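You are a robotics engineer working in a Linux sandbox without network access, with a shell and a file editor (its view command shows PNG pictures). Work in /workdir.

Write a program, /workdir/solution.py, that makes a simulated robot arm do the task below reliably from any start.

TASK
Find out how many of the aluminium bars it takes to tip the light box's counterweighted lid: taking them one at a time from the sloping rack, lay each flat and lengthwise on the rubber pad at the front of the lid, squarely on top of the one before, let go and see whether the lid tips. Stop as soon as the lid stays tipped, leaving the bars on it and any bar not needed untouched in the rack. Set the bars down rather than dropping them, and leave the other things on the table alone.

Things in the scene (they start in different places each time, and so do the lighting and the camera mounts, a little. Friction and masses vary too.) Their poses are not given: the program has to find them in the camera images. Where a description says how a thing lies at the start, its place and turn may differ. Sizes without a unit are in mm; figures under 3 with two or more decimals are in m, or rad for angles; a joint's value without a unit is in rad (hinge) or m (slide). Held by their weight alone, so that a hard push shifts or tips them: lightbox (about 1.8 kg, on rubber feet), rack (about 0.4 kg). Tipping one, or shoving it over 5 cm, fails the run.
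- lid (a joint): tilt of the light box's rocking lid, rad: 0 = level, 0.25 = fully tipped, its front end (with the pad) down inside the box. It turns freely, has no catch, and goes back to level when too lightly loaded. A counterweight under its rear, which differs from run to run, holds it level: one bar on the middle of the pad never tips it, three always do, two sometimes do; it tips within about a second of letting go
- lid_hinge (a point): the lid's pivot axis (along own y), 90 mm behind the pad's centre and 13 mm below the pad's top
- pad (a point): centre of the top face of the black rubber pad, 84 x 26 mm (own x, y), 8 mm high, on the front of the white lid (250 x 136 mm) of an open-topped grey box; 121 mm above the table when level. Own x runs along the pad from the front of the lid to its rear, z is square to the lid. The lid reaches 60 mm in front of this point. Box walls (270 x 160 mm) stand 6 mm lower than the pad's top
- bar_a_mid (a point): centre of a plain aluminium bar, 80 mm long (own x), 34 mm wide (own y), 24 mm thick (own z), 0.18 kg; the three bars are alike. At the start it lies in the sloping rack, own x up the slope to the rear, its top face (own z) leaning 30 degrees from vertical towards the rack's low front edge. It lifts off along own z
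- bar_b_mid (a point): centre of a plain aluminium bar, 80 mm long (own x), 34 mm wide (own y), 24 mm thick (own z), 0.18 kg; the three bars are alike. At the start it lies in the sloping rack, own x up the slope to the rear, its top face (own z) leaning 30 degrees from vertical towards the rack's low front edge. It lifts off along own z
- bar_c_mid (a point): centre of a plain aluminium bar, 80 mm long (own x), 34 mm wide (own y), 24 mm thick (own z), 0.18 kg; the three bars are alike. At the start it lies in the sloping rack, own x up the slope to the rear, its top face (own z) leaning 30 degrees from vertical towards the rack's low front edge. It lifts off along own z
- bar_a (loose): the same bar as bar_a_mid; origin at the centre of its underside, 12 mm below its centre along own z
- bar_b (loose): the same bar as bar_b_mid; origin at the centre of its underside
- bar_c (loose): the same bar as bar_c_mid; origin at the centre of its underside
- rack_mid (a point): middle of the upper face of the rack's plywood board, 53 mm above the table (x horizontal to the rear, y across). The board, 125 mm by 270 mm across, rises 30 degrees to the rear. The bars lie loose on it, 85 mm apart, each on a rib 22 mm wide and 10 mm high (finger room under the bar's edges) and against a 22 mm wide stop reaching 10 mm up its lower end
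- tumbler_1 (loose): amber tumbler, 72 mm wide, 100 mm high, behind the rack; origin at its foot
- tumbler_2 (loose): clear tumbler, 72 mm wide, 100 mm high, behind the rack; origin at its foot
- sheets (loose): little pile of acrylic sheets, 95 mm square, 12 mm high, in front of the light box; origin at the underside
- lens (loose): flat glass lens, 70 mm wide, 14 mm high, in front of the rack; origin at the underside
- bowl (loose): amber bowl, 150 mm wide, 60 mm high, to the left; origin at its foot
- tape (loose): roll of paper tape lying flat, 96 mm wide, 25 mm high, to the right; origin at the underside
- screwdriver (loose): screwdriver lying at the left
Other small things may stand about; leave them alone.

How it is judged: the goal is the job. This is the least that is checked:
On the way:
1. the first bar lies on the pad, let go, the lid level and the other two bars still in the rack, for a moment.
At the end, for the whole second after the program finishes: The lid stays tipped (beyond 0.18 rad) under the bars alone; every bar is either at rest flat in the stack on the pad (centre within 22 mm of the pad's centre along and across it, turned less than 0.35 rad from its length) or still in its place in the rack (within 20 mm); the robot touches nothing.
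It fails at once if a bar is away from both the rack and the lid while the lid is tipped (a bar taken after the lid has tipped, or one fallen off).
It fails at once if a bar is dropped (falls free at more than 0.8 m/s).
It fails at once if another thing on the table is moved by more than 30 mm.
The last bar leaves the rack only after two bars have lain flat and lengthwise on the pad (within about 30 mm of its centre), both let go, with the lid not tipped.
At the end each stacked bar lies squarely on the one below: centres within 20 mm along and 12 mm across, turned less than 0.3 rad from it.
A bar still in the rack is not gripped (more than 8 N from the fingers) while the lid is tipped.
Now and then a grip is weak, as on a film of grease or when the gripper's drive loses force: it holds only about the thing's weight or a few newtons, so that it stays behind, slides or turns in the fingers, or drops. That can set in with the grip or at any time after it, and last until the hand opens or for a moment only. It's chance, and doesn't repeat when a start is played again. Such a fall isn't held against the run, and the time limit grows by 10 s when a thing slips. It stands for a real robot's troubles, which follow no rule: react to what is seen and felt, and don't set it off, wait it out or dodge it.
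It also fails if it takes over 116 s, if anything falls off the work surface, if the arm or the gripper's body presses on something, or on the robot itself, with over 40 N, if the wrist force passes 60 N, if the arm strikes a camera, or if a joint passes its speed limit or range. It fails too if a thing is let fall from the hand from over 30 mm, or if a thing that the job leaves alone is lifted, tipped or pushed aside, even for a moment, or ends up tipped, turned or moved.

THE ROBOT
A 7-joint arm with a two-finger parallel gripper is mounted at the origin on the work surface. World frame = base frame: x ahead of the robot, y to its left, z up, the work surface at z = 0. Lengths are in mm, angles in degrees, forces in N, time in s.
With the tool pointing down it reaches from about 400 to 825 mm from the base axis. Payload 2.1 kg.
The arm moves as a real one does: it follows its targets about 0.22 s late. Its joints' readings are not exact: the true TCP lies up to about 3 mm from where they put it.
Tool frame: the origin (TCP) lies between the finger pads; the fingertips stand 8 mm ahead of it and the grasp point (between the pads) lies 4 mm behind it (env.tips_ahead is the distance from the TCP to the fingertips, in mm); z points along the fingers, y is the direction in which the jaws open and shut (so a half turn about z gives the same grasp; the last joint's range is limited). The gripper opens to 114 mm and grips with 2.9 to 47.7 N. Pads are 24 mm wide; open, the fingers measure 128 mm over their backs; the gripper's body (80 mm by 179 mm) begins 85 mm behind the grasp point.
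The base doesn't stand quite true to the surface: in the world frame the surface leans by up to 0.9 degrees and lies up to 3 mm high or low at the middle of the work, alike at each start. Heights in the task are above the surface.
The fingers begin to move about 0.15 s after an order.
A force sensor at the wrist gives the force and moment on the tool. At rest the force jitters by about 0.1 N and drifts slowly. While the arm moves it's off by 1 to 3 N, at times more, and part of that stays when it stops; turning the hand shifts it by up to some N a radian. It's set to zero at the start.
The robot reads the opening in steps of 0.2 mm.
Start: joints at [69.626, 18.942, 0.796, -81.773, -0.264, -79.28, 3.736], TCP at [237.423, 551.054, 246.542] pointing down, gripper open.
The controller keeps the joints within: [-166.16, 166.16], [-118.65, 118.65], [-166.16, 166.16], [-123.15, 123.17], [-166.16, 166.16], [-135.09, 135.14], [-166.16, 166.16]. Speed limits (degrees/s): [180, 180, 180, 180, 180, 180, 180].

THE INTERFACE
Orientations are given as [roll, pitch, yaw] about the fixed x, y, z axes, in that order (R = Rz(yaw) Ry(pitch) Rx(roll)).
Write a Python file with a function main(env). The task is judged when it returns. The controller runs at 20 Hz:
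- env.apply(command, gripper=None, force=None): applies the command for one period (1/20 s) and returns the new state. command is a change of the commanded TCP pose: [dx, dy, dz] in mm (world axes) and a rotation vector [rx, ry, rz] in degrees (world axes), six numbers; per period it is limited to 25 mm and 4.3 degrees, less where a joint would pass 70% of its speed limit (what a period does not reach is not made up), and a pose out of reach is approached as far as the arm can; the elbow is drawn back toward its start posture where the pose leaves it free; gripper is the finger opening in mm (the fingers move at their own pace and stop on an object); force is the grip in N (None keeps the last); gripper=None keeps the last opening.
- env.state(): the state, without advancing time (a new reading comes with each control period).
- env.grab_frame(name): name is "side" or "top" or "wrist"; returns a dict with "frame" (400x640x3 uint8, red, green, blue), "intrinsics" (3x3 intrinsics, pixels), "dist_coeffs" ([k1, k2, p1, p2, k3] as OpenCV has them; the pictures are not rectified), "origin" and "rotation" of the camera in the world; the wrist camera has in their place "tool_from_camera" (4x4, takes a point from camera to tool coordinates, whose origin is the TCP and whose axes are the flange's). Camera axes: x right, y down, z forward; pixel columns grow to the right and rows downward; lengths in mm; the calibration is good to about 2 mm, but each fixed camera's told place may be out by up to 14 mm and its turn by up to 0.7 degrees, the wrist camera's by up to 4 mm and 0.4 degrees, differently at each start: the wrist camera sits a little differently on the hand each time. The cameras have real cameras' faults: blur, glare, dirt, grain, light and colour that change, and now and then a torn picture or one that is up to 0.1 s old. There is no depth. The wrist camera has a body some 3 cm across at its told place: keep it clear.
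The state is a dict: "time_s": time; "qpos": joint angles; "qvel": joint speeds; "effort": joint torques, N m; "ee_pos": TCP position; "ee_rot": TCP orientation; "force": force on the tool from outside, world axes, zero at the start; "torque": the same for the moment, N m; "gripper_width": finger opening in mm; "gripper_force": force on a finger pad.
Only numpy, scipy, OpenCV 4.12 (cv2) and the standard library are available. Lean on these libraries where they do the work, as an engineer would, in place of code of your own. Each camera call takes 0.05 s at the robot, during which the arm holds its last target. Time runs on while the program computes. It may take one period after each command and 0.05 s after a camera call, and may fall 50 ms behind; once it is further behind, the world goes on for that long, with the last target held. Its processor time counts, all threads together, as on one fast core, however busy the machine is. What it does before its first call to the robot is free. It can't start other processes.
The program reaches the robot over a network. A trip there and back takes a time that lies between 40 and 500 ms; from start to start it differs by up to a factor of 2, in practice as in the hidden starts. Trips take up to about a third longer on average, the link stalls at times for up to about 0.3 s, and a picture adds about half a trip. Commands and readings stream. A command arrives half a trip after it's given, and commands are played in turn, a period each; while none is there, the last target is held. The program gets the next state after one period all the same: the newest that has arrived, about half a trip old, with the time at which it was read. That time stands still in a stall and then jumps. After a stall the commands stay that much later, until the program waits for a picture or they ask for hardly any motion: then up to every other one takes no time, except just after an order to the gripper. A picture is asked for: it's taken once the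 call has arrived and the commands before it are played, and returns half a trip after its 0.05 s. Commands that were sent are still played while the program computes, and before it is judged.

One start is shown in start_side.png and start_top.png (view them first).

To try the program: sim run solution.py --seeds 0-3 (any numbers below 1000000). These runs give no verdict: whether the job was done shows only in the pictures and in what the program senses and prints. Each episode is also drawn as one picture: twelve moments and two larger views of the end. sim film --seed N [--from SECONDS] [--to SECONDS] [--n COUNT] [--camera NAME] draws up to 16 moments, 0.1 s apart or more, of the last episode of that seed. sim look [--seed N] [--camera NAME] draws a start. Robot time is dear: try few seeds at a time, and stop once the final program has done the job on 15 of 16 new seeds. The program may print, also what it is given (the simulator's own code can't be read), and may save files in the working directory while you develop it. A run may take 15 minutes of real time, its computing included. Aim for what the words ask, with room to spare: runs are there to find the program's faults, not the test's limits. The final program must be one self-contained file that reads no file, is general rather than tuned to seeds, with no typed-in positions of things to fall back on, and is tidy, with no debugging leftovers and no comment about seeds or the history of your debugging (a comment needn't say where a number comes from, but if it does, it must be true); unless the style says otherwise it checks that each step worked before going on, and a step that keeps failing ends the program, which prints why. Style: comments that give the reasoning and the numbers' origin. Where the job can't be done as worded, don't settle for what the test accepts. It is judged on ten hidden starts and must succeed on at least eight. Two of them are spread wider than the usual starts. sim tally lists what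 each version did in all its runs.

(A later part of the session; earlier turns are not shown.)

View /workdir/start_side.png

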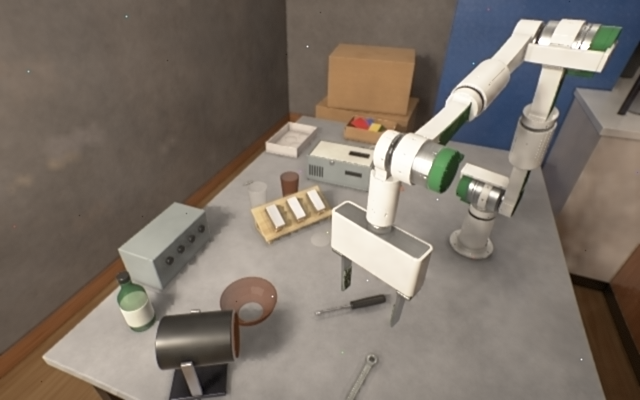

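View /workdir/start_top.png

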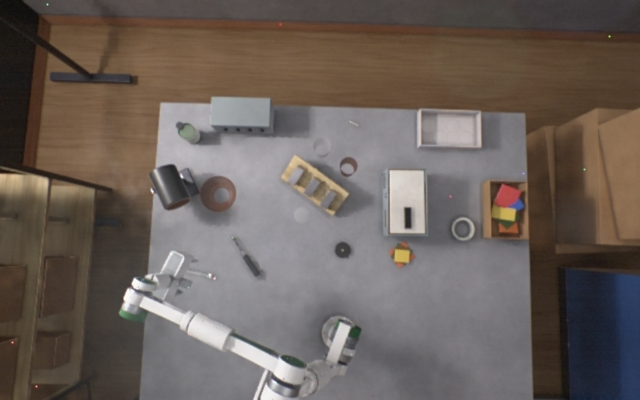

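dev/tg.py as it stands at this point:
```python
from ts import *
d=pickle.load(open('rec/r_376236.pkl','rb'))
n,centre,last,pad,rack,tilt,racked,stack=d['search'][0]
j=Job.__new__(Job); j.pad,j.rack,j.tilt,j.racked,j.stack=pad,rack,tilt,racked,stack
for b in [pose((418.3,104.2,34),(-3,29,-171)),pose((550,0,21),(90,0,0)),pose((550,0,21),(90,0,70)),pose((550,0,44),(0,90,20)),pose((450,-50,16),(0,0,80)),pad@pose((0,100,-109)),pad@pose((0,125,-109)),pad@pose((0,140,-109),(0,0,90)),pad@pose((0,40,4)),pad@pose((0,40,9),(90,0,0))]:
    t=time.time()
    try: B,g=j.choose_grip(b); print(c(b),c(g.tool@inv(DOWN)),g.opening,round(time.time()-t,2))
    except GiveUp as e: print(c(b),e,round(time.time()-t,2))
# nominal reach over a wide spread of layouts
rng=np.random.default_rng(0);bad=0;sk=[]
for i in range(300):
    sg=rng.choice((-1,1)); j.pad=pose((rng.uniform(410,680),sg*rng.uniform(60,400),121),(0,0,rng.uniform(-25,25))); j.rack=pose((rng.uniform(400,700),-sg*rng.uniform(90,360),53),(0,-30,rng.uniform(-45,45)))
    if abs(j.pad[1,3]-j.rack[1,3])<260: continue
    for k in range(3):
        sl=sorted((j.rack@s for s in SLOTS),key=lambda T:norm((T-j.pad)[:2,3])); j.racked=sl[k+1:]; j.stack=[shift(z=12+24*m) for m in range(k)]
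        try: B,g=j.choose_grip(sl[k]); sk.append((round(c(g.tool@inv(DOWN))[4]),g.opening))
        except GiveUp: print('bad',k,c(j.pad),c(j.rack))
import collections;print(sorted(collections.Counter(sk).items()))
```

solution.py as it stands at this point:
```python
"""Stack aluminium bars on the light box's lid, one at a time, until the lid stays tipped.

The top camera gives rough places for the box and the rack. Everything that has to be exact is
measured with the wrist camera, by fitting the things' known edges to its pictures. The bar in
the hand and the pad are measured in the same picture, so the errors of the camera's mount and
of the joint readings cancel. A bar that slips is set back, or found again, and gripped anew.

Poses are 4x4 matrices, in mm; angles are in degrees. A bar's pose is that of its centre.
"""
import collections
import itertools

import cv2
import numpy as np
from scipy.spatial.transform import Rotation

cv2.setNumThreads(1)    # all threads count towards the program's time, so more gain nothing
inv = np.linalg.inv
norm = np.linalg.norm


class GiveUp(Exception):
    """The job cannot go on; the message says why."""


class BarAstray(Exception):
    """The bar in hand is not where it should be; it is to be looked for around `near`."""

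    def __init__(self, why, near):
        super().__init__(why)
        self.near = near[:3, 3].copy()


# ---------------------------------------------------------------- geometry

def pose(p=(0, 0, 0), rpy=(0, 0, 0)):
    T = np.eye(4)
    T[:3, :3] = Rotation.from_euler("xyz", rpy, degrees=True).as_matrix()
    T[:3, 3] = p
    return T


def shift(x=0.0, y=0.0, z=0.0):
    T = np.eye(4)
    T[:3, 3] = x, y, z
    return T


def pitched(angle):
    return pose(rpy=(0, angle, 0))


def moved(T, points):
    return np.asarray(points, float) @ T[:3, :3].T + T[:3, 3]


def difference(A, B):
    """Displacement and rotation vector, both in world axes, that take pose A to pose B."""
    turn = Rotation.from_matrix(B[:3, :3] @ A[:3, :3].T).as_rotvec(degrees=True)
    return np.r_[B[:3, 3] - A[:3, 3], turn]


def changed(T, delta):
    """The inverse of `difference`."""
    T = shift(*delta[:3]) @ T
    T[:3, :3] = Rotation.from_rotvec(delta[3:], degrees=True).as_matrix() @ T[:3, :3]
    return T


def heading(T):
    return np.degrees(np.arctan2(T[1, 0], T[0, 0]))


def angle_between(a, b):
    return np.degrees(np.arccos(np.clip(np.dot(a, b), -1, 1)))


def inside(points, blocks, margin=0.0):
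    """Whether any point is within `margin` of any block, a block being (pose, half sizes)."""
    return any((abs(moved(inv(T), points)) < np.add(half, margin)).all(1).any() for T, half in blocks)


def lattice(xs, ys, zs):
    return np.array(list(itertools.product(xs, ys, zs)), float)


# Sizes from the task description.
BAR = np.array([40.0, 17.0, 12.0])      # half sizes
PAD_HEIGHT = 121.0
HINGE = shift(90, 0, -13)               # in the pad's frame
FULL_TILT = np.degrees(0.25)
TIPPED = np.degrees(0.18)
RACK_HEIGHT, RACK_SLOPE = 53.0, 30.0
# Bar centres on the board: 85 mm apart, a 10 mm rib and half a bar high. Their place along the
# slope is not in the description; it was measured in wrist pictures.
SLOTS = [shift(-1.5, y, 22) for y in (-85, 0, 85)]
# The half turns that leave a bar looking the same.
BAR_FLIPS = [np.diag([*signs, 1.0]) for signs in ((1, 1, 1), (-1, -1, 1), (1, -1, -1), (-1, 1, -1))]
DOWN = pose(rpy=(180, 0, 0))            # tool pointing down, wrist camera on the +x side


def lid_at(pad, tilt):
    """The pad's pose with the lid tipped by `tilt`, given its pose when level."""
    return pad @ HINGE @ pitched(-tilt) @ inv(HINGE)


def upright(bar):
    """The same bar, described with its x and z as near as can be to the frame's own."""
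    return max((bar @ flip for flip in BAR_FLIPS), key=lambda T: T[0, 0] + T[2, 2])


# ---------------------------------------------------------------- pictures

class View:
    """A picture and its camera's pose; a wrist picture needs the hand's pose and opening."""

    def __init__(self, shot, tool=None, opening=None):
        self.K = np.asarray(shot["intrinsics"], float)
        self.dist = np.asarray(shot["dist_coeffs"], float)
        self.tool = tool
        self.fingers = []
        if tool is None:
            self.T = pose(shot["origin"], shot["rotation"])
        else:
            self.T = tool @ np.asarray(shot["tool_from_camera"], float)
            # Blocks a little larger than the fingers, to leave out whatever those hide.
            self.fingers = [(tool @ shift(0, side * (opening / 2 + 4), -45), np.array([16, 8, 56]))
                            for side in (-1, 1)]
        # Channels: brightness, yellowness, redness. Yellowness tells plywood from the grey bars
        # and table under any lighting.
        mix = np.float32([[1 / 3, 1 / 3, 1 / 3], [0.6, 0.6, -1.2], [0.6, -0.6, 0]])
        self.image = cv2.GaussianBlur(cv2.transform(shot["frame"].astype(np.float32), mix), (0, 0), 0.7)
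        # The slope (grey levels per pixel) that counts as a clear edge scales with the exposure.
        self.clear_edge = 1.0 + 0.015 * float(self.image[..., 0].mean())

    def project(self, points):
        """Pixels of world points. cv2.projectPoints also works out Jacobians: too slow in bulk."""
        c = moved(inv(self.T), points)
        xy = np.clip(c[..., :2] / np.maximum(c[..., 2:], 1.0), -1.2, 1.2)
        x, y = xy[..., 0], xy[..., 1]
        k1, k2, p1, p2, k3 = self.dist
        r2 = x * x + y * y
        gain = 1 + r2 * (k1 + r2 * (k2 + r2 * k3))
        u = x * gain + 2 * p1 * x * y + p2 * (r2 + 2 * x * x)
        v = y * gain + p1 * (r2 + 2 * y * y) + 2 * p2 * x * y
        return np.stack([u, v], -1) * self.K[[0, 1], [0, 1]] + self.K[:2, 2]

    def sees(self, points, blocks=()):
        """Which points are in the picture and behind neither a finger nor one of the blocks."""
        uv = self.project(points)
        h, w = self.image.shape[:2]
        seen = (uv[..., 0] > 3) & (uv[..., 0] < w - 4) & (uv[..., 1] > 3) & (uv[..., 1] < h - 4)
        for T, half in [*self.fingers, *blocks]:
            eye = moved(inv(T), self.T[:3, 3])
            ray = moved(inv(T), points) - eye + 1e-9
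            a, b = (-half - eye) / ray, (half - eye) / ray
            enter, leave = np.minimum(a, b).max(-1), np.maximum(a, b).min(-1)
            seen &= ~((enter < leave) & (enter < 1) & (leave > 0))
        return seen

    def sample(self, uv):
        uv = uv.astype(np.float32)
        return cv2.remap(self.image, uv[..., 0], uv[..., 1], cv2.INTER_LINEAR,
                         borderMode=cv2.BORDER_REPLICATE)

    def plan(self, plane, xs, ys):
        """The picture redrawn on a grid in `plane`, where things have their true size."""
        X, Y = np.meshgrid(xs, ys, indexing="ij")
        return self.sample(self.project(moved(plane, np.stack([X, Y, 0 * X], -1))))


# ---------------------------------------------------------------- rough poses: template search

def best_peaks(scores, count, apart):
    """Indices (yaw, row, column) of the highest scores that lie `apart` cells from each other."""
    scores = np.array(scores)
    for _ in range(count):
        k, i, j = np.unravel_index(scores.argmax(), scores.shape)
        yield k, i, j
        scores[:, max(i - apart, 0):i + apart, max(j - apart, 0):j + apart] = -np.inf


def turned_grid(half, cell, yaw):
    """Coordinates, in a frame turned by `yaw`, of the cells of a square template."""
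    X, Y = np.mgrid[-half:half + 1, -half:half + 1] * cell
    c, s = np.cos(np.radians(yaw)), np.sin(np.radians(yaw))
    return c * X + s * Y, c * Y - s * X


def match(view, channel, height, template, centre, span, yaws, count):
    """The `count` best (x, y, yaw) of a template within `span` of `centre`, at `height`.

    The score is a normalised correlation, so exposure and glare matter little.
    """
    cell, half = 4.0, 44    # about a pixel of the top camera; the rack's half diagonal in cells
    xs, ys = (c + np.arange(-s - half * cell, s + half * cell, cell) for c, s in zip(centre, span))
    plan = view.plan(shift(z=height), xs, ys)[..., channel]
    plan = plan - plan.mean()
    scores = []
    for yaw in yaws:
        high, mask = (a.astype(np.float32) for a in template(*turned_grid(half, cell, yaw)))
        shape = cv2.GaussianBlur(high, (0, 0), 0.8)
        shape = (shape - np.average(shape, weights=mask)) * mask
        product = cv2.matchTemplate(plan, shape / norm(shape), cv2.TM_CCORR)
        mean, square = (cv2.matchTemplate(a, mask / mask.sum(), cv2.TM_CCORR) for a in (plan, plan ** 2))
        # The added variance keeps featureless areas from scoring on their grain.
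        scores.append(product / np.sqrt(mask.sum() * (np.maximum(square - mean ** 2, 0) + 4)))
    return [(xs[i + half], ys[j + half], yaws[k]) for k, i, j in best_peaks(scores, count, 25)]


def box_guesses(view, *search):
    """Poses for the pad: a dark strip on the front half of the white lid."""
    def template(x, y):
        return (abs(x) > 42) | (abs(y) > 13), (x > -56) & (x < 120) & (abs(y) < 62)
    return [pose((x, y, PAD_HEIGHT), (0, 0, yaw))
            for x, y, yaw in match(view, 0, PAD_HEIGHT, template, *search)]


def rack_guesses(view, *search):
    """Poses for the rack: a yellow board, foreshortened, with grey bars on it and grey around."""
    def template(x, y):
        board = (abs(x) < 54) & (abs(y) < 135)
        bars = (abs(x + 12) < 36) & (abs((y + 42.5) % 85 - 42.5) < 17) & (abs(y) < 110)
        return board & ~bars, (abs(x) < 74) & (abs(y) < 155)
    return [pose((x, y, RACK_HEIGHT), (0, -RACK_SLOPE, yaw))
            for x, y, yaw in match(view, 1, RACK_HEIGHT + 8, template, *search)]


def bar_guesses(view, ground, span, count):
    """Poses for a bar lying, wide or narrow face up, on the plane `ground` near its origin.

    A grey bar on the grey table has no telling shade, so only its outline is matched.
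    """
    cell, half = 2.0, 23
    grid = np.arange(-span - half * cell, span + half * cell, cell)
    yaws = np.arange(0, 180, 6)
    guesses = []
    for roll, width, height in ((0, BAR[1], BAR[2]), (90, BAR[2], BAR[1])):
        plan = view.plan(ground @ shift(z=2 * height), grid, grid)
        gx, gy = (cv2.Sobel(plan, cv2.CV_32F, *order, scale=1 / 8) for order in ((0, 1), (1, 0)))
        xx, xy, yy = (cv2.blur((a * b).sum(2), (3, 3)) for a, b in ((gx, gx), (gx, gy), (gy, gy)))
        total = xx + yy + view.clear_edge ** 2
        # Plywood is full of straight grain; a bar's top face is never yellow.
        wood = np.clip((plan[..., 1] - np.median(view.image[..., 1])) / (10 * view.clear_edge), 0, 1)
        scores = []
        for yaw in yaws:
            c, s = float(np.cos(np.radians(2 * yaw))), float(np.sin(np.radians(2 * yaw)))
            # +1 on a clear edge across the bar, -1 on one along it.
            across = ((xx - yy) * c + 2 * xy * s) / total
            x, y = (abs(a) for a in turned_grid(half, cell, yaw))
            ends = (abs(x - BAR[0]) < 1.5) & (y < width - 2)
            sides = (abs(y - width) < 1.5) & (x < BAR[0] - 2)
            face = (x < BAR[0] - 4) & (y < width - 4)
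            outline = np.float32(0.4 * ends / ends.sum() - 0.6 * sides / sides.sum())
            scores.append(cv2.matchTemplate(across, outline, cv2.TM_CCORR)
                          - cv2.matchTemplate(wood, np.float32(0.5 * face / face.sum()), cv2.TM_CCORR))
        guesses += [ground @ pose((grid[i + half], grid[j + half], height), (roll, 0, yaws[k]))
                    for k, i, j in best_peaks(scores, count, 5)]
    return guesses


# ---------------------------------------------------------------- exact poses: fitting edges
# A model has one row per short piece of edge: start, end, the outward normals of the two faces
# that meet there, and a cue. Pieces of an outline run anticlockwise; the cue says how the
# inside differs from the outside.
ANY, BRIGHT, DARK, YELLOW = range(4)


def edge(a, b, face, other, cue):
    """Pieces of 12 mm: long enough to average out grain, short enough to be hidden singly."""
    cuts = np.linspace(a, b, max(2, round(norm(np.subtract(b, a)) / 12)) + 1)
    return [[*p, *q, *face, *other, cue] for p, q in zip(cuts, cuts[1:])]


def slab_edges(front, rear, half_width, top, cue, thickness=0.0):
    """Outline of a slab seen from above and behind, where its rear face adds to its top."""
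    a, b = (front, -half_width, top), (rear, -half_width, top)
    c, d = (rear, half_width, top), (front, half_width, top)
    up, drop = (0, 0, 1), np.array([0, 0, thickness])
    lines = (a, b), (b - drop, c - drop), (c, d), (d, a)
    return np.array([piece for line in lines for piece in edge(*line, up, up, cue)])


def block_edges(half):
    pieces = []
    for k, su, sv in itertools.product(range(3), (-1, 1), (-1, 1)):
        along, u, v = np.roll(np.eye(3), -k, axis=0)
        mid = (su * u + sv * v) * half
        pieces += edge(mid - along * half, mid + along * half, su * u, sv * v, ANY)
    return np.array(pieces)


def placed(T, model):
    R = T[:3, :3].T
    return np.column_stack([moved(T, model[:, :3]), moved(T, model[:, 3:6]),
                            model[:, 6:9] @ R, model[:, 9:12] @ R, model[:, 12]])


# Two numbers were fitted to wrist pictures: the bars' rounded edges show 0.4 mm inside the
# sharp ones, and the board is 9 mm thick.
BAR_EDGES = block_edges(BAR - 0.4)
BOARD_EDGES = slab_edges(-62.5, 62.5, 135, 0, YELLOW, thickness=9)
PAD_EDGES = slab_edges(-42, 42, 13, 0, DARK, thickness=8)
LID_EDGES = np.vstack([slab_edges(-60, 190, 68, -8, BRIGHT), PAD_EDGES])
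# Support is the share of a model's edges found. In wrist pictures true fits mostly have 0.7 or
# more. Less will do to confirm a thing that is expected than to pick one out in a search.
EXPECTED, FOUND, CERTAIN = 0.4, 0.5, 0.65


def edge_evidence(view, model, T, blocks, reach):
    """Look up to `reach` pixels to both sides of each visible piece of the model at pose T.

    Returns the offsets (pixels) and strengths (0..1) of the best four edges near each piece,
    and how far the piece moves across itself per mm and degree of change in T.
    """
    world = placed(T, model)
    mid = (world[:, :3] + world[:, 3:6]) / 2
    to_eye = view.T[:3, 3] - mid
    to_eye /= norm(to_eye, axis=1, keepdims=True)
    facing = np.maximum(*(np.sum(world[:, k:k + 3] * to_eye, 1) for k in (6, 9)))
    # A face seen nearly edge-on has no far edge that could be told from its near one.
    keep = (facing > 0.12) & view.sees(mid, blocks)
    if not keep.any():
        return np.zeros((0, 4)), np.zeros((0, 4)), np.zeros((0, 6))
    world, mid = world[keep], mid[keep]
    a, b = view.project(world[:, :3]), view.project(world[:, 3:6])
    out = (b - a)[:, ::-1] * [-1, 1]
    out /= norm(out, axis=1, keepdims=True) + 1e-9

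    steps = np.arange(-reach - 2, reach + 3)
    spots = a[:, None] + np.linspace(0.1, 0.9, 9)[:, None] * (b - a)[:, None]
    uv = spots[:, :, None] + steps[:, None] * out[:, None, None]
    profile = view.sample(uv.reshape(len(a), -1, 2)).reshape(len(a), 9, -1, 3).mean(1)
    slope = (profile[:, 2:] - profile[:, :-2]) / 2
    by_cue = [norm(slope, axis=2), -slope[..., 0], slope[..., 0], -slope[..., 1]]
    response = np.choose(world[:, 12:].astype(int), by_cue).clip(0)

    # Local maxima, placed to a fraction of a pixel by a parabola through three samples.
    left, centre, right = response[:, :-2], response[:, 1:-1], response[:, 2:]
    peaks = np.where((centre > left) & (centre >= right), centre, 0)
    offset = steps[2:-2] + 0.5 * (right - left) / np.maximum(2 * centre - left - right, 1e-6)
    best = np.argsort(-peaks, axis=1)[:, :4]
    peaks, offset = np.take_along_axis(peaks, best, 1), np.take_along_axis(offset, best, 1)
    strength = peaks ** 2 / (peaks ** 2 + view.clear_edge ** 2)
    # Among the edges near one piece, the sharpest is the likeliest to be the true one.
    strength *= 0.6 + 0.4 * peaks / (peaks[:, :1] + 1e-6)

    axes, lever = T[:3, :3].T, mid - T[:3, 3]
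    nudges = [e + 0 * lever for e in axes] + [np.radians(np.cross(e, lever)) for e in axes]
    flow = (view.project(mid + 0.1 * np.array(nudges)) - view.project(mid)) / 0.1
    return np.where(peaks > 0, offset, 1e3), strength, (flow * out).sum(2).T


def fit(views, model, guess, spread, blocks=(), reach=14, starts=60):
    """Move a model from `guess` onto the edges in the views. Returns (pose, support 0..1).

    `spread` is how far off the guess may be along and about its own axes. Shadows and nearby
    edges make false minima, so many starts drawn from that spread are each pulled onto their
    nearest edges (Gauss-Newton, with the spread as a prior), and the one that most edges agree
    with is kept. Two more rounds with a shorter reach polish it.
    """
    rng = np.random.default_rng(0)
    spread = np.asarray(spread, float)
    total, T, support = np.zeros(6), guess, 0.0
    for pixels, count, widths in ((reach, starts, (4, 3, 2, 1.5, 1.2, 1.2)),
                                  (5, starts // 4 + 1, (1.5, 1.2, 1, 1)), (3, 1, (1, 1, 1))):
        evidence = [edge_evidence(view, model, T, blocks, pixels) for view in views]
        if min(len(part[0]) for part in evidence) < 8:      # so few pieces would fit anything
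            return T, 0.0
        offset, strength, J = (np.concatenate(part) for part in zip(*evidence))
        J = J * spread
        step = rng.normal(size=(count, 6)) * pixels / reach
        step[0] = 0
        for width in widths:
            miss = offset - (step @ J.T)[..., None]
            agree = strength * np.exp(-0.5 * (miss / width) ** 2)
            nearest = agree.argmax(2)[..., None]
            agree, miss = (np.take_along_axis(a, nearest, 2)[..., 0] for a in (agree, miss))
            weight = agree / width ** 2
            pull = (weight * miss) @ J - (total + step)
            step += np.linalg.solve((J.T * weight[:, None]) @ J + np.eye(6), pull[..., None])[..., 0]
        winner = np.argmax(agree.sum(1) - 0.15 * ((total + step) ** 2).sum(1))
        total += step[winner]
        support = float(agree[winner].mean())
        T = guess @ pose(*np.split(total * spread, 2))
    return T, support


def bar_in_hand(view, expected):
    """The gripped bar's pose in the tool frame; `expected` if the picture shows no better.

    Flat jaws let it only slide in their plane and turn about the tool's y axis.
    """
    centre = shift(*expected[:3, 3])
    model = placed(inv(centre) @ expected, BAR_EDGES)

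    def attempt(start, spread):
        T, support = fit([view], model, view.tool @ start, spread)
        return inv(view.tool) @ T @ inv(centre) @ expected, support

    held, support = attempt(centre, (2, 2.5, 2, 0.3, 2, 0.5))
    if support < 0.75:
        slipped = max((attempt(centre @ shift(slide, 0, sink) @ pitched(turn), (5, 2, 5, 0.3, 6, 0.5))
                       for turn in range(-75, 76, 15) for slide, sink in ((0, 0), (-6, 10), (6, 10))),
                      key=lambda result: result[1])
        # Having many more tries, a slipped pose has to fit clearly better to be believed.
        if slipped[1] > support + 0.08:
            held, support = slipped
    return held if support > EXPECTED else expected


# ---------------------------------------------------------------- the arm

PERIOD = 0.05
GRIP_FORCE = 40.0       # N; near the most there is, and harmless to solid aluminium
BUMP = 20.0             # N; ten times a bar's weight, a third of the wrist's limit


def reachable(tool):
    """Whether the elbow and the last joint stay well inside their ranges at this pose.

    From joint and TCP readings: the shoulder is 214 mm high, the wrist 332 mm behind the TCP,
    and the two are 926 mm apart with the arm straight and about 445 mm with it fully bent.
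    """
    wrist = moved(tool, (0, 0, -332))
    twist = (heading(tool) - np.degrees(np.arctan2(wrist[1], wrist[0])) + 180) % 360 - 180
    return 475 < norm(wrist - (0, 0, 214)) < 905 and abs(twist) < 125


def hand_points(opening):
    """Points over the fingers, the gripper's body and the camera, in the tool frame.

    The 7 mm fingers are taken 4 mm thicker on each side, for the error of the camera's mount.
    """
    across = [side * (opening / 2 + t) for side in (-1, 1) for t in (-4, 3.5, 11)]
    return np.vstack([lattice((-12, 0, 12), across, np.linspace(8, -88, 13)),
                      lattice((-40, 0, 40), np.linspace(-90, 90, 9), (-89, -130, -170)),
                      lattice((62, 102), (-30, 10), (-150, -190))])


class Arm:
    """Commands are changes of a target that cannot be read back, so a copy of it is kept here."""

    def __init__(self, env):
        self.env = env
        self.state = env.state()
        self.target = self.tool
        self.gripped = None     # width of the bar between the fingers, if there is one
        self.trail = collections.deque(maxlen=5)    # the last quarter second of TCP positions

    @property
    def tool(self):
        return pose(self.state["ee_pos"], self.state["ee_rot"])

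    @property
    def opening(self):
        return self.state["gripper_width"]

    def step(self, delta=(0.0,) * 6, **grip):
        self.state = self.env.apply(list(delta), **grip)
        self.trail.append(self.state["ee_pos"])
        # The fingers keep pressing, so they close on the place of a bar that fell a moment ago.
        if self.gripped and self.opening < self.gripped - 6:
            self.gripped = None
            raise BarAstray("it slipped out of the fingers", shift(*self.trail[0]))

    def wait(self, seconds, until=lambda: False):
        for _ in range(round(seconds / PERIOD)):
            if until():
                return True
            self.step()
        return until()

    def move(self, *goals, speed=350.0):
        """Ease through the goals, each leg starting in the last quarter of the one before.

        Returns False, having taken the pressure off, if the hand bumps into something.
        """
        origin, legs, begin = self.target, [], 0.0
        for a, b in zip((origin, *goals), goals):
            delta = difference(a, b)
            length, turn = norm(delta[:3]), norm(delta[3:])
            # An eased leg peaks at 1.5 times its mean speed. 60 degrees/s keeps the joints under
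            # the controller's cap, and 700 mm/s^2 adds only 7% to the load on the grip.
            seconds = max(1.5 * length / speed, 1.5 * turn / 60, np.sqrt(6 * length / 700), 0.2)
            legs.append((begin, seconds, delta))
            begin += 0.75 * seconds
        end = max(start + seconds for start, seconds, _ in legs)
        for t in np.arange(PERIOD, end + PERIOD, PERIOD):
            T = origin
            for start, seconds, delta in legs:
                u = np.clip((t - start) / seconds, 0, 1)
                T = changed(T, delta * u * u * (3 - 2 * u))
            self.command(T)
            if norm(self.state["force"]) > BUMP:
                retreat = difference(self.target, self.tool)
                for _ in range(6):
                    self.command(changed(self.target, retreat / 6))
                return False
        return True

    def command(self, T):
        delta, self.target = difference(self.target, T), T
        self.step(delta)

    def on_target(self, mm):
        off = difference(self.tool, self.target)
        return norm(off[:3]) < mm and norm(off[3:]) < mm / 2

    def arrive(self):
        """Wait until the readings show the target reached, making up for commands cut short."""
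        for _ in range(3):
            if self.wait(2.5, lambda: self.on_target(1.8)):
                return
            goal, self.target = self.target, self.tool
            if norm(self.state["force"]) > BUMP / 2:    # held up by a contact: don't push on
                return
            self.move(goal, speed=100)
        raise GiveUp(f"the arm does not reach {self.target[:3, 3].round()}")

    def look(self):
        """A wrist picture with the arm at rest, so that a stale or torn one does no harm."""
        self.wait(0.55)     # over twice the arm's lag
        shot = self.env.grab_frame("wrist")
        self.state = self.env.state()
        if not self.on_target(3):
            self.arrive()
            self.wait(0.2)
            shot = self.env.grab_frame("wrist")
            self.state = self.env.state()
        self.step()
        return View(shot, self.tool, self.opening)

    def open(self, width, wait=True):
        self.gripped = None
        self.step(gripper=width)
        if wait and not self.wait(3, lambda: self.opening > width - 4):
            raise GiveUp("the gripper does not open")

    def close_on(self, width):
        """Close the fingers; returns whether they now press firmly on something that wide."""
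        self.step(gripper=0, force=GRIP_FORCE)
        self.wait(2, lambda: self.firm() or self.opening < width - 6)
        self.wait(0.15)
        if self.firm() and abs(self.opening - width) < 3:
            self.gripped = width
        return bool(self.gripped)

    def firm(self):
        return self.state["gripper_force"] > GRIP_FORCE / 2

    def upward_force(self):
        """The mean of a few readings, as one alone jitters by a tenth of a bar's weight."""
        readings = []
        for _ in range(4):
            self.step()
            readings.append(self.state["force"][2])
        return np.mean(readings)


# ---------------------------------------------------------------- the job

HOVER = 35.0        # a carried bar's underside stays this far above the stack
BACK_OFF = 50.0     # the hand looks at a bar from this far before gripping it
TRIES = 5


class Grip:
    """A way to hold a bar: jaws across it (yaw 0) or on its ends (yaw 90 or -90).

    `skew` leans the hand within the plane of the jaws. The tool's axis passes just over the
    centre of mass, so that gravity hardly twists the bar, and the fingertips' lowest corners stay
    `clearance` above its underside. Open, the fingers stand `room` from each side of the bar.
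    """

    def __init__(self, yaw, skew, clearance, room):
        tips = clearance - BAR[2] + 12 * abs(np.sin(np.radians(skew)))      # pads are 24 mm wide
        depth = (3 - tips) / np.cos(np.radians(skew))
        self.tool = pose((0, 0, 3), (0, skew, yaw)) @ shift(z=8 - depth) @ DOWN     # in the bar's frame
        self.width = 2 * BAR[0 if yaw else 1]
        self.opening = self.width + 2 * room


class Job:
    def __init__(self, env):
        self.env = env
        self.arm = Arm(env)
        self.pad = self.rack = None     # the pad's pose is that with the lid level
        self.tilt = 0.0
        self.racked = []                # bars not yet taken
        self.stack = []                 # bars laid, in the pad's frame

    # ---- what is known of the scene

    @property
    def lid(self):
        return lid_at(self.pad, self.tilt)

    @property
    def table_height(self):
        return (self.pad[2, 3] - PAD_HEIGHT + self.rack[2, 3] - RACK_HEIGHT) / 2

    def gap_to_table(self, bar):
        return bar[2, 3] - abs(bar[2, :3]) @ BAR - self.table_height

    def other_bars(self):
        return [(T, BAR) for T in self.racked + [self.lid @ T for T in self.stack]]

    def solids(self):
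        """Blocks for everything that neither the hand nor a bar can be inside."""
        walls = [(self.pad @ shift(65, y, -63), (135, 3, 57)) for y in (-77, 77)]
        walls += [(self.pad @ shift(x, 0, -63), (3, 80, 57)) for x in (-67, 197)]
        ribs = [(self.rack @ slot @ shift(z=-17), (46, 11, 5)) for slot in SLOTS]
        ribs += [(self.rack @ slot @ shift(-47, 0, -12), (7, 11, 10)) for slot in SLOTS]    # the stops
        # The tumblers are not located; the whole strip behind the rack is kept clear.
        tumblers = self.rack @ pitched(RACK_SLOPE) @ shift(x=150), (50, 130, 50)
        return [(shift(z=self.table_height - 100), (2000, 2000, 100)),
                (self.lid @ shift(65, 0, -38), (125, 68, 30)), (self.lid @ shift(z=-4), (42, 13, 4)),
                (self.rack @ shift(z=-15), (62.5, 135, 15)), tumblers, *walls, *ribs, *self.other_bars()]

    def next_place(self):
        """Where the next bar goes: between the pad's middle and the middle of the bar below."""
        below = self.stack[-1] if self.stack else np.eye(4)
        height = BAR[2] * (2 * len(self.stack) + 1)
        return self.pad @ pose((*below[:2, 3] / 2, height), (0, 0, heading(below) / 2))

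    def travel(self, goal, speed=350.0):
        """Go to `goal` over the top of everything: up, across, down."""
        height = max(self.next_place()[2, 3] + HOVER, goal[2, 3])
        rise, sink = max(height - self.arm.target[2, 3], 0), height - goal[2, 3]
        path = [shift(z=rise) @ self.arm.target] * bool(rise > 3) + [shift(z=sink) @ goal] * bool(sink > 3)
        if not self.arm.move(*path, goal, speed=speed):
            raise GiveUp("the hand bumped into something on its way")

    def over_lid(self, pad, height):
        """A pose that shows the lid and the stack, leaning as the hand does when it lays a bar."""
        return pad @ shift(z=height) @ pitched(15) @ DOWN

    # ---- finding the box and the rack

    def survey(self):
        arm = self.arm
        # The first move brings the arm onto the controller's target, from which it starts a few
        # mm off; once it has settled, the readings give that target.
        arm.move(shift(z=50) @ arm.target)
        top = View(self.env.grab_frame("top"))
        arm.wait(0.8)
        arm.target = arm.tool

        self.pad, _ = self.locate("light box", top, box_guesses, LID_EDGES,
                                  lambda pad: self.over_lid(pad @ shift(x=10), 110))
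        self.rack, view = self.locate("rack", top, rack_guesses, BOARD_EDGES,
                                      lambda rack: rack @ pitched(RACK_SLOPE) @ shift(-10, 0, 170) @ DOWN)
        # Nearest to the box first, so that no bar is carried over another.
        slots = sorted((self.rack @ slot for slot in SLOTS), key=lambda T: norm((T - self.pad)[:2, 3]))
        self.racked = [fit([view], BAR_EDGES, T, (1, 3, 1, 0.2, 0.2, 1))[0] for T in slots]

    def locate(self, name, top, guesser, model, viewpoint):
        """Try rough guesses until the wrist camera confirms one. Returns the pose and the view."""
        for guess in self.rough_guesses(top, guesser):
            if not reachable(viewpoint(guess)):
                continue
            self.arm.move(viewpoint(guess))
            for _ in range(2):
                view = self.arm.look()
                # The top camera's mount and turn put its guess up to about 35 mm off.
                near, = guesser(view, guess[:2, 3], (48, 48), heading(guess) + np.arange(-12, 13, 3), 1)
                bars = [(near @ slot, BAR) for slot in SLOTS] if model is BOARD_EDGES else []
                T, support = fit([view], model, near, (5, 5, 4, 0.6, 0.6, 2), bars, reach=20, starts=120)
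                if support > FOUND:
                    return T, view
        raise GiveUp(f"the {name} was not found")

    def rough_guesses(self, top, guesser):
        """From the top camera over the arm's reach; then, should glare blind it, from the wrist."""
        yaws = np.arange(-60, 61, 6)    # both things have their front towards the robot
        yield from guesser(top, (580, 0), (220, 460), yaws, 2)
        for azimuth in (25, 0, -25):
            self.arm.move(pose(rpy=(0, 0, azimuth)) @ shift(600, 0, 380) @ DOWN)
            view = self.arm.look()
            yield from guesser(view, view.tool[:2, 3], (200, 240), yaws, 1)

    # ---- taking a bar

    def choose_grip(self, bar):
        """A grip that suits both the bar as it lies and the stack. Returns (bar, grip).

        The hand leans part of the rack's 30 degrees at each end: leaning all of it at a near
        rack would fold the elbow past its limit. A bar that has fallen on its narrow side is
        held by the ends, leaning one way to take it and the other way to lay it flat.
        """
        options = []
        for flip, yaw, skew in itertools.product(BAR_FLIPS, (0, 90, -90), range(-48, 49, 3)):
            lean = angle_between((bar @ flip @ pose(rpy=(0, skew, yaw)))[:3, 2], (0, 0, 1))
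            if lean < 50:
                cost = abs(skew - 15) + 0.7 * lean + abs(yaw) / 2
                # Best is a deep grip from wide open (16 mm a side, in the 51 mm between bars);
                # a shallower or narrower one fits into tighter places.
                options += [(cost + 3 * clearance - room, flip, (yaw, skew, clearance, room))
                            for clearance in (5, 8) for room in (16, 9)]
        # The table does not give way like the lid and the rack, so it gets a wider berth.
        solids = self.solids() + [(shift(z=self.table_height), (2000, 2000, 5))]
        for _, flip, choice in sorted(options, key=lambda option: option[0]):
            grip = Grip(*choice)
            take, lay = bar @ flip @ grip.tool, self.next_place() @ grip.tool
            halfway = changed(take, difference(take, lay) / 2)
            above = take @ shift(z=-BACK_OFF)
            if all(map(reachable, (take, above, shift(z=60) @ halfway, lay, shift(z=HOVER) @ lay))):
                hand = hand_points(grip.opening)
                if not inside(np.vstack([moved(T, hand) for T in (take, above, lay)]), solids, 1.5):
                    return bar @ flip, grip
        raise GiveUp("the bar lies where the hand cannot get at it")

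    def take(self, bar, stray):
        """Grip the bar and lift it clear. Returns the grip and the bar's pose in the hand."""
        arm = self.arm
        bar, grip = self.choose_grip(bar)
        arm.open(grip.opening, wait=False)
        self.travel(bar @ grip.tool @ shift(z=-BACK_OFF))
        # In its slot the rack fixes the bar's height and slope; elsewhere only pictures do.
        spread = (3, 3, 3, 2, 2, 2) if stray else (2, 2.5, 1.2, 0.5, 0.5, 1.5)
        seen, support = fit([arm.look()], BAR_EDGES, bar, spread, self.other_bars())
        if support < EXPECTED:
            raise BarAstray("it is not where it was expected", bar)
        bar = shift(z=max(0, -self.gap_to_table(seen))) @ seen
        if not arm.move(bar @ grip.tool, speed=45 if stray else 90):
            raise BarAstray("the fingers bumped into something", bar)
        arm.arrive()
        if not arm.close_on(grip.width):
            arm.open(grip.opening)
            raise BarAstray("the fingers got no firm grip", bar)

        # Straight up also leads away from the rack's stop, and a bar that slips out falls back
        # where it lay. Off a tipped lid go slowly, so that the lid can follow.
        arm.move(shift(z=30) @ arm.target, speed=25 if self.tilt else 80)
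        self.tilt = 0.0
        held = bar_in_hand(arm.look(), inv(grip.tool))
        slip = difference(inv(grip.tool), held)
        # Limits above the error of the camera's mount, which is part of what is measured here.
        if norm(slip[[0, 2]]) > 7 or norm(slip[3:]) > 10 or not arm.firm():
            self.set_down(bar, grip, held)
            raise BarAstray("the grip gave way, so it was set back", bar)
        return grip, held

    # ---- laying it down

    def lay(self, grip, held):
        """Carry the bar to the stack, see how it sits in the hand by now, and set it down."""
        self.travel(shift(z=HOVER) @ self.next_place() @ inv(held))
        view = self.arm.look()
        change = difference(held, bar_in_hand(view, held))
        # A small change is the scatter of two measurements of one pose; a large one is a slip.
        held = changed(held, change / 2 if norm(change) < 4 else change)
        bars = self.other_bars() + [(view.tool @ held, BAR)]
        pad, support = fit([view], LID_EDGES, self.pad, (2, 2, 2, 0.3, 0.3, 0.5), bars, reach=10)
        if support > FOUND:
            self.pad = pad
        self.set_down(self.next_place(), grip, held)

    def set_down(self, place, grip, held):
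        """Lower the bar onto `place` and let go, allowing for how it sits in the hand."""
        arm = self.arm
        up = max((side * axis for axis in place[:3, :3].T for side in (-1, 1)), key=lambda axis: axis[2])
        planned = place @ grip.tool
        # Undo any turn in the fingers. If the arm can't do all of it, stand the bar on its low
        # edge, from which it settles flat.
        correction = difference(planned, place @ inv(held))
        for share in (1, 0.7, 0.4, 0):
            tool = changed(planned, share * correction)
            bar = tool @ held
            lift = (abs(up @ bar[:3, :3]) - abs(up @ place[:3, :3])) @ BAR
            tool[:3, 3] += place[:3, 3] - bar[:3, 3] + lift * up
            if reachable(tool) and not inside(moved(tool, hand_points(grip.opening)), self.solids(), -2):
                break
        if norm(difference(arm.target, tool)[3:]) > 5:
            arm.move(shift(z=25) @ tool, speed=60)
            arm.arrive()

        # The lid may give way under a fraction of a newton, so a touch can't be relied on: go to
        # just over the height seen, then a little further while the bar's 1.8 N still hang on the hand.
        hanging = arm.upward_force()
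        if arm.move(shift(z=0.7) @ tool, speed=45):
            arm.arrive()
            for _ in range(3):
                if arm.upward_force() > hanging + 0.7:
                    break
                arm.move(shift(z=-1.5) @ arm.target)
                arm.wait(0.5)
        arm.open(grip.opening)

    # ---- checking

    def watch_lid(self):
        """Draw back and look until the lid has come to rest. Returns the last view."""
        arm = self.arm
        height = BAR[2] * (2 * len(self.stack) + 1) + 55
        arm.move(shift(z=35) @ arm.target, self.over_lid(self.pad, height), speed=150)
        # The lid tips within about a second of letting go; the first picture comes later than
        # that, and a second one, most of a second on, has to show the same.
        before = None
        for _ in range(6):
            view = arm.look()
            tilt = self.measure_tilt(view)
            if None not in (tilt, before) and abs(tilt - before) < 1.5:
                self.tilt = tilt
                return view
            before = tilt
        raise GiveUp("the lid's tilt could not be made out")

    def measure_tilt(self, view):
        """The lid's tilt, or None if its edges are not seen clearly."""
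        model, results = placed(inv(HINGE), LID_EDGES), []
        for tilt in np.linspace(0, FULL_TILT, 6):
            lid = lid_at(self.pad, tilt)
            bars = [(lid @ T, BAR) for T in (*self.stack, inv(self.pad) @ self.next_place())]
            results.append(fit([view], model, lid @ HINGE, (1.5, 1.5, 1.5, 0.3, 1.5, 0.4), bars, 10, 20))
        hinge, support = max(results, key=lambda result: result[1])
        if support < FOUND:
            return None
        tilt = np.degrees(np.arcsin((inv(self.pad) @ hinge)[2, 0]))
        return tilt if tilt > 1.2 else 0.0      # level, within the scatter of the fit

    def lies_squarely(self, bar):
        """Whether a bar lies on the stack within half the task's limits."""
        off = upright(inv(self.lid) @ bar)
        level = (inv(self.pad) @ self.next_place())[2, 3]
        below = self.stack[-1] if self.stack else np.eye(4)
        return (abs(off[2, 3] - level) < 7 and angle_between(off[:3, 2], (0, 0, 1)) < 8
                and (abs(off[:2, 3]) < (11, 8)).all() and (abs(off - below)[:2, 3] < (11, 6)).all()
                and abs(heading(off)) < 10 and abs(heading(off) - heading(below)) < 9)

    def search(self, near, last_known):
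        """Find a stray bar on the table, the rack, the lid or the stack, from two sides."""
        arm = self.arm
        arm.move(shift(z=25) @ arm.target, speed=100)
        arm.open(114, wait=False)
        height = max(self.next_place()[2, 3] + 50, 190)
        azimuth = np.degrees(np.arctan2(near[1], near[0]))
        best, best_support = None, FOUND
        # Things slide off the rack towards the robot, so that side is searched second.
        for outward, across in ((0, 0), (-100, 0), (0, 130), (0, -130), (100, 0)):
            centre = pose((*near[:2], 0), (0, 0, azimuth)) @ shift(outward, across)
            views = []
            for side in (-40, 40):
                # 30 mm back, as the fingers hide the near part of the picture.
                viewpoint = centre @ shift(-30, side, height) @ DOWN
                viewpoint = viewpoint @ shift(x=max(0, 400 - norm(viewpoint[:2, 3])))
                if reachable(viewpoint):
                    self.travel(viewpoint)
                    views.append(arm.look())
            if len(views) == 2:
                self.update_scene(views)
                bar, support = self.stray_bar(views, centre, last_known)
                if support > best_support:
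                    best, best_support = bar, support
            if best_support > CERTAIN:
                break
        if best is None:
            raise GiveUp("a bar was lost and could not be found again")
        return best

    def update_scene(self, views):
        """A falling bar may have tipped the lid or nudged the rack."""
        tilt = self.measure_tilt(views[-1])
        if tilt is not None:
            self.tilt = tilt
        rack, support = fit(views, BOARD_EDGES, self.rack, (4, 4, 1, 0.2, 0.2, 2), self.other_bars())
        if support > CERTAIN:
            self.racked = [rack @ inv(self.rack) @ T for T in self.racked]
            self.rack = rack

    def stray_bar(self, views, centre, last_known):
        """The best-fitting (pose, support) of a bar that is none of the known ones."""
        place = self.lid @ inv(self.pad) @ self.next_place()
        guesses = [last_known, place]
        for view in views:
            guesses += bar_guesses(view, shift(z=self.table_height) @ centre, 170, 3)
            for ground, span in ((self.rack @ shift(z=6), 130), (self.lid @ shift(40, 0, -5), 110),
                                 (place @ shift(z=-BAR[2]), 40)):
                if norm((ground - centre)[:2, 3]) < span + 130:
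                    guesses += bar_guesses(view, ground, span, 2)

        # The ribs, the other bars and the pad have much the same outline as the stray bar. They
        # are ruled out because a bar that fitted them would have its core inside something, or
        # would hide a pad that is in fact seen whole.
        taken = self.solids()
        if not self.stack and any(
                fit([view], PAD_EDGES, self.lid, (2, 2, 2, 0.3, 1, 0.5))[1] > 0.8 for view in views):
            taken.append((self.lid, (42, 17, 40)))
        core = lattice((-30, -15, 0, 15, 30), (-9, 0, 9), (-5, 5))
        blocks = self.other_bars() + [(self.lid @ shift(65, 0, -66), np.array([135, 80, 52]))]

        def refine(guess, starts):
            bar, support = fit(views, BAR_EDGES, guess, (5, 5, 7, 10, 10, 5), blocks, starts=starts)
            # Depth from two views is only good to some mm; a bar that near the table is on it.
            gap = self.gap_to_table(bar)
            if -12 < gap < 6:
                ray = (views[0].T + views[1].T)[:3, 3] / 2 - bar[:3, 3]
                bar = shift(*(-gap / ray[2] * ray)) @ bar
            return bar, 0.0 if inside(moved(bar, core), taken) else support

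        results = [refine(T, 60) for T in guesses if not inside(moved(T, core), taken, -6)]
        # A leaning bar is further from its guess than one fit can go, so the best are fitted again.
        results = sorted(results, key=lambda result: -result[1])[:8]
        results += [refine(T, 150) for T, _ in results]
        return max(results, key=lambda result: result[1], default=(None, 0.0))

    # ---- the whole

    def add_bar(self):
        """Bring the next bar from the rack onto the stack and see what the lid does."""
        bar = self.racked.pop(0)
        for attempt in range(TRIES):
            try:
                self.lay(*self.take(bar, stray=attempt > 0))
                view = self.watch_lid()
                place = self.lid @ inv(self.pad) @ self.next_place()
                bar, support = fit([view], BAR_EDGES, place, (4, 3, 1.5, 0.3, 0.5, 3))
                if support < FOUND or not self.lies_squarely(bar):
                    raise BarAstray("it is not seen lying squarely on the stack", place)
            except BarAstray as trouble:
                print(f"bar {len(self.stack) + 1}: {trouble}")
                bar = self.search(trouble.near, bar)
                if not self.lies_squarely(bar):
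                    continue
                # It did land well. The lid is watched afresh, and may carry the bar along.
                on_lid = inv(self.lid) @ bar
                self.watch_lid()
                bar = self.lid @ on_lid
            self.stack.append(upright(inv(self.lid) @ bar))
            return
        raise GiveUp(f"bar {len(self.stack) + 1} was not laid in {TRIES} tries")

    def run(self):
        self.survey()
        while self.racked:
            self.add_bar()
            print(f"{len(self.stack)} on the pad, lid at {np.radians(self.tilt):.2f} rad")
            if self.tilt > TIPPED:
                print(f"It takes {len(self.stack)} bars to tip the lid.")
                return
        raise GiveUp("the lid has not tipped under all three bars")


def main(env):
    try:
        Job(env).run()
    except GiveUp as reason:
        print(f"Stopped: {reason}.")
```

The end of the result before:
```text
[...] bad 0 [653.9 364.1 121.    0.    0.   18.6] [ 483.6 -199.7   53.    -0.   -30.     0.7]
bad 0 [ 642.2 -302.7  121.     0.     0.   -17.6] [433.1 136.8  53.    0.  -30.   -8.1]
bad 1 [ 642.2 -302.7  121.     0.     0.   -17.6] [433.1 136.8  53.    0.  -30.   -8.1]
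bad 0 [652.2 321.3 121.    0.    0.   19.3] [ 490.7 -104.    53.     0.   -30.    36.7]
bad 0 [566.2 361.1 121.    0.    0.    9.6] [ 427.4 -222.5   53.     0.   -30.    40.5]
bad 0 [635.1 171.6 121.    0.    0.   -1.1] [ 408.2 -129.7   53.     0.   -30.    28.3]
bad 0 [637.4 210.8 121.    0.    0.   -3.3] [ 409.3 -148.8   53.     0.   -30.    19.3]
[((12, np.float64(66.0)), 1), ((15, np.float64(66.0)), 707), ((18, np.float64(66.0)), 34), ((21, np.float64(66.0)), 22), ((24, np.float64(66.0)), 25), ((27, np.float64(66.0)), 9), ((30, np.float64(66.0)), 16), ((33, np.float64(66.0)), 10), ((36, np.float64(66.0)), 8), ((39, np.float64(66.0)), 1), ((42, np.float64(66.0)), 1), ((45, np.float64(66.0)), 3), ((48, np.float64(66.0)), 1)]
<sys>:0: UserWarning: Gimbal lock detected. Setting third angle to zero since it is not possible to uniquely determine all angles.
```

```bash
cd /workdir; python3 - <<'E'
s=open('solution.py').read()
def R(a,b):
    global s
    assert s.count(a)==1,(s.count(a),a); s=s.replace(a,b)
R('''def reachable(tool):
    """Whether the elbow and the last joint stay well inside their ranges at this pose.

    From joint and TCP readings: the shoulder is 214 mm high, the wrist 332 mm behind the TCP,
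    and the two are 926 mm apart with the arm straight and about 445 mm with it fully bent.
    """''','''def reachable(tool, with_ease=False):
    """Whether the elbow and the last joint stay inside their ranges at this pose.

    From joint and TCP readings: the shoulder is 214 mm high, the wrist 332 mm behind the TCP,
    and the two are 926 mm apart with the arm straight and about 445 mm with it fully bent. By
    swinging the elbow out, the controller gets somewhat nearer still.
    """
    nearest, furthest = (475, 900) if with_ease else (435, 915)''')
R("return 475 < norm(wrist - (0, 0, 214)) < 905 and","return nearest < norm(wrist - (0, 0, 214)) < furthest and")
R('''    `skew` leans the hand within the plane of the jaws. The tool's axis passes just over the
    centre of mass, so that gravity hardly twists the bar, and the fingertips' lowest corners stay
    `clearance` above its underside. Open, the fingers stand `room` from each side of the bar.
''','''    `skew` leans the hand within the plane of the jaws. The tool's axis passes just over the
    centre of mass, so that gravity hardly twists the bar, unless it is moved `along` the bar. The
    fingertips' lowest corners stay `clearance` above the bar's underside. Open, the fingers stand
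    `room` from each side of it.
''')
R("def __init__(self, yaw, skew, clearance, room):","def __init__(self, yaw, skew, along, clearance, room):")
R("self.tool = pose((0, 0, 3), (0, skew, yaw)) @ shift(z=8 - depth) @ DOWN     # in the bar's frame","self.tool = pose((along, 0, 3), (0, skew, yaw)) @ shift(z=8 - depth) @ DOWN     # in the bar's frame")
a=s.index("                # Best is a deep grip"); b=s.index('        raise GiveUp("the bar lies where')
s=s[:a]+'''                # Best is a deep, central grip from wide open (16 mm a side, in the 51 mm between
                # bars); the others fit into tighter places.
                for along, clearance, room in itertools.product((0,) if yaw else (0, -14, 14), (5, 8), (16, 9)):
                    options.append((cost + 2 * abs(along) + 3 * clearance - room,
                                    flip, (yaw, skew, along, clearance, room)))
        options.sort(key=lambda option: option[0])
        # The table does not give way like the lid and the rack, so it gets a wider berth.
        solids = self.solids() + [(shift(z=self.table_height), (2000, 2000, 5))]
        place = self.next_place()
        for with_ease, (_, flip, choice) in itertools.product((True, False), options):
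            grip = Grip(*choice)
            take, lay = bar @ flip @ grip.tool, place @ grip.tool
            above = take @ shift(z=-BACK_OFF)
            if not all(reachable(T, with_ease) for T in (take, above, lay, shift(z=HOVER) @ lay)):
                continue
            halfway = changed(shift(z=60) @ take, difference(take, lay) / 2)
            hand = np.vstack([moved(T, hand_points(grip.opening)) for T in (take, above, lay)])
            if reachable(halfway) and not inside(hand, solids, 1.5 if with_ease else -1):
                return bar @ flip, grip
'''+s[b:]
open('solution.py','w').write(s)
E
cd dev; python3 tg.py; cd ..
mk(){ (cat solution.py dev/wrap.py dev/fault.py; echo "PLAN=$1") > dev/d.py; }
mk "[('lift',15,5),('frac',.97,5),('frac',.5,5)]"; sim run dev/d.py --seeds 23; mk "[('frac',.9,5),('frac',.15,5),None]"; sim run dev/d.py --seeds 27
```

```text
[ 418.3  104.2   34.    -3.    29.  -171. ] [-11.4   0.    6.5   0.   36.   -0. ] 52.0 0.09
[550.   0.  21.  90.   0.   0.] [ 0.   4.1  7.1 -0.  45.  90. ] 112.0 0.02
[550.   0.  21.  90.   0.  70.] [ -0.    4.1   7.1  -0.  -45.  -90. ] 112.0 0.02
[550.   0.  44. -20.  90.   0.] [ -3.6   0.    7.    0.  -42.   -0. ] 66.0 0.03
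[450. -50.  16.   0.   0.  80.] [ 1.   0.   6.8  0.  15.   0. ] 66.0 0.03
[ 521.3 -232.    16.6    0.1    0.3   -4.2] [ 0.   1.   6.8  0.  15.  90. ] 112.0 0.23
[ 523.1 -207.1   16.6    0.1    0.3   -4.2] [ 0.   1.   6.8  0.  15.  90. ] 112.0 0.27
[ 524.2 -192.1   16.7    0.3   -0.1   85.8] [ 1.   0.   6.8  0.  15.   0. ] 66.0 0.05
[ 517.5 -292.1  129.5    0.1    0.3   -4.2] [ 0.   0.2  3.8  0.  15.  90. ] 112.0 0.1
[ 517.5 -292.1  134.5   90.1    0.3   -4.2] [  0.   -3.6   7.    0.   42.  -90. ] 112.0 0.01
bad 0 [656.3 380.4 121.    0.    0.   15.1] [ 436.7 -123.6   53.     0.   -30.    10.5]
bad 1 [656.3 380.4 121.    0.    0.   15.1] [ 436.7 -123.6   53.     0.   -30.    10.5]
[((-39, np.float64(66.0)), 1), ((12, np.float64(66.0)), 1), ((15, np.float64(66.0)), 710), ((18, np.float64(66.0)), 37), ((21, np.float64(66.0)), 27), ((24, np.float64(66.0)), 25), ((27, np.float64(66.0)), 11), ((30, np.float64(66.0)), 16), ((33, np.float64(66.0)), 11), ((36, np.float64(66.0)), 8), ((39, np.float64(66.0)), 2), ((42, np.float64(66.0)), 3), ((45, np.float64(66.0)), 3), ((48, np.float64(66.0)), 1)]
seed 23: ran (73.48 s, 2.23 s of it while the program computed)
  peaks (forces smoothed over 0.04 s; joint_speed as a share of its limit): {'wrist_N': 4.4, 'joint_speed': 0.25}
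  printed:
    4.9 locate 0.95 [511.8 185.2 127.2   0.2   0.5 -10.8]
    7.7 locate 0.64 [453.4 -67.8  59.1  -0.3 -29.6   0.8]
    7.7 survey 0.7 [ 1.1 -0.4 -1.3 -0.   0.1 -0.1]
    7.7 survey 0.77 [ 0.4 -1.2 -0.7  0.  -0.1  0.1]
    7.7 survey 0.68 [ 0.7 -1.4 -0.9  0.  -0.  -0.1]
    7.7  grip [ 1.7  0.   5.9  0.  30.  -0. ] 66.0
    10.1 take 0.78 [-0.7  1.2  0.1  0.  -0.2  0.3]
    12.5 INJECT ('lift', 15, 5) [439.8  18.1  98.6]
    bar 1: it slipped out of the fingers
    18.6  tilt 0.0
    18.6  stray 0.69 [441.9  17.2  78.1   2.3 -30.8   0.3]
    18.6  grip [ 1.7  0.   5.9  0.  30.  -0. ] 66.0
    21.4 take 0.81 [-0.4  0.2 -0.5 -1.4  0.4  0.6]
    25.9  held [ 0.4 -0.5 -0.1  0.  -0.4  0.1]
    28.8  held [ 0.4 -0.2  0.6  0.  -0.2  0.5]
    28.8 lay 0.96 [-0.1  0.1 -1.7  0.1  0.2 -0.1]
       Fz -2.3;   Fz -2.2;   Fz 1.5;34.2  tilt 0.0
    35.3  tilt 0.0
    35.3 add_bar 0.67 [-1.4  0.3 -0.3  0.  -0.4 -0.3]
    1 on the pad, lid at 0.00 rad
    35.3  grip [ 1.7  0.   5.9  0.  30.  -0. ] 66.0
    38.4 take 0.85 [ 1.8  1.1 -0.2 -0.   0.4  0.1]
    42.3  held [-0.3 -0.5  0.2  0.   0.8 -0.1]
    44.3 INJECT ('frac', 0.97, 5) [512.5 181.1 202.4]
    bar 2: it slipped out of the fingers
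    50.2  tilt 14.4
    50.2  stray 0.59 [439.9 235.7  22.8  89.6   0.6  79.1]
    55.0  tilt 14.2
    55.0  stray 0.73 [502.2 178.8 146.   -2.4 -16.3 -11.9]
    55.0  grip [ 0.2  0.   3.8  0.  15.   0. ] 66.0
    57.8 take 0.62 [-0.8  1.8 -4.9  1.3  1.4  0.5]
    63.7  held [-0.  -0.5  1.6  0.  -0.6 -0.1]
    65.5  held [-0.2  0.1  0.4  0.   0.2 -0.1]
    65.5 lay 0.98 [-0.4 -1.  -0.  -0.1  0.1 -0.1]
       Fz -2.2;   Fz -1.6;   Fz 1.6;70.9  tilt 14.6
    71.9  tilt 14.6
    71.9 add_bar 0.62 [ 1.1  0.2  2.3  0.   0.5 -0.7]
    2 on the pad, lid at 0.25 rad
    It takes 2 bars to tip the lid.
    qmax [ 70.  34.  16. 116.  13. 105.  38.]
    /workdir/dev/rec/r_853627.pkl
seed 23 drawn, picture: /workdir/pics/film_12_23.png
1 run
seed 27: ran (71.76 s, 1.41 s of it while the program computed)
  peaks (forces smoothed over 0.04 s; joint_speed as a share of its limit): {'wrist_N': 3.43, 'joint_speed': 0.3}
  printed:
    6.3 locate 0.98 [ 551.5 -150.6  121.2    0.1    0.3   -4.7]
    9.2 locate 0.85 [622.4 262.2  51.    0.3 -30.1  16.8]
    9.2 survey 0.77 [ 0.8 -0.9 -0.3  0.  -0.  -0.1]
    9.2 survey 0.77 [ 0.5  3.4 -0.3 -0.  -0.   0. ]
    9.2 survey 0.78 [ 0.6  2.3 -0.7 -0.  -0.   0.1]
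    9.2  grip [ 0.2  0.   3.8  0.  15.   0. ] 66.0
    11.6 take 0.79 [ 1.   1.   1.4 -0.2  0.3  0.4]
    15.3  held [-0.   1.7 -0.1  0.  -0.2 -0.1]
    17.2 INJECT ('frac', 0.9, 5) [ 559.7 -118.8  171.9]
    bar 1: it slipped out of the fingers
    22.2  tilt 0.0
    22.2  stray 0.79 [ 568.4 -106.   121.     1.7   -2.6  165.2]
    22.2  grip [  0.   -0.2   5.2   0.    6.  -90. ] 112.0
    26.2 take 0.77 [-1.6  1.7  3.2 -0.4 -0.4  1.2]
    30.5  held [ 0.4  1.6 -0.5 -0.  -0.4  0.1]
    32.5  held [ 1.4 -1.2 -4.2  0.   0.7 -0.2]
    32.5 lay 0.81 [-1.6  1.5 -1.5 -0.   0.2  0. ]
       Fz -1.7;   Fz 1.8;39.1  tilt 0.0
    40.1  tilt 0.0
    40.1 add_bar 0.78 [ 1.3  0.4 -0.  -0.  -0.5 -0.7]
    1 on the pad, lid at 0.00 rad
    40.1  grip [ 0.2  0.   3.8  0.  15.   0. ] 66.0
    43.5 take 0.77 [1.8 0.6 1.2 0.  0.1 0.4]
    47.2  held [ 0.3  1.3  2.   0.   1.7 -0. ]
    48.3 INJECT ('frac', 0.15, 5) [599.9 194.6 196.4]
    bar 2: it slipped out of the fingers
    53.7  tilt None
    53.7  stray 0.8 [548.7 183.6  22.4  -0.8 -17.6  16.2]
    53.7  grip [ 0.2  0.   3.8  0.  15.   0. ] 66.0
    56.6 take 0.8 [-1.3  0.6  0.3 -0.6  0.1  0.5]
    61.0  held [ 0.4  1.2  0.9  0.  -0.7  0.1]
    64.7  held [-0.   0.1  0.2 -0.   0.8  0.1]
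    64.7 lay 0.99 [ 2.3 -1.5 -0.1 -0.  -0.  -0. ]
       Fz -1.9;   Fz 0.3;69.2  tilt 14.5
    70.2  tilt 14.5
    70.2 add_bar 0.67 [-1.2 -0.4  0.2  0.  -0.4 -0.2]
    2 on the pad, lid at 0.25 rad
    It takes 2 bars to tip the lid.
    qmax [ 70.  32.  22. 103.   8.  95.  93.]
    /workdir/dev/rec/r_86002.pkl
seed 27 drawn, picture: /workdir/pics/film_13_27.png
1 run
<sys>:0: UserWarning: Gimbal lock detected. Setting third angle to zero since it is not possible to uniquely determine all angles.
```

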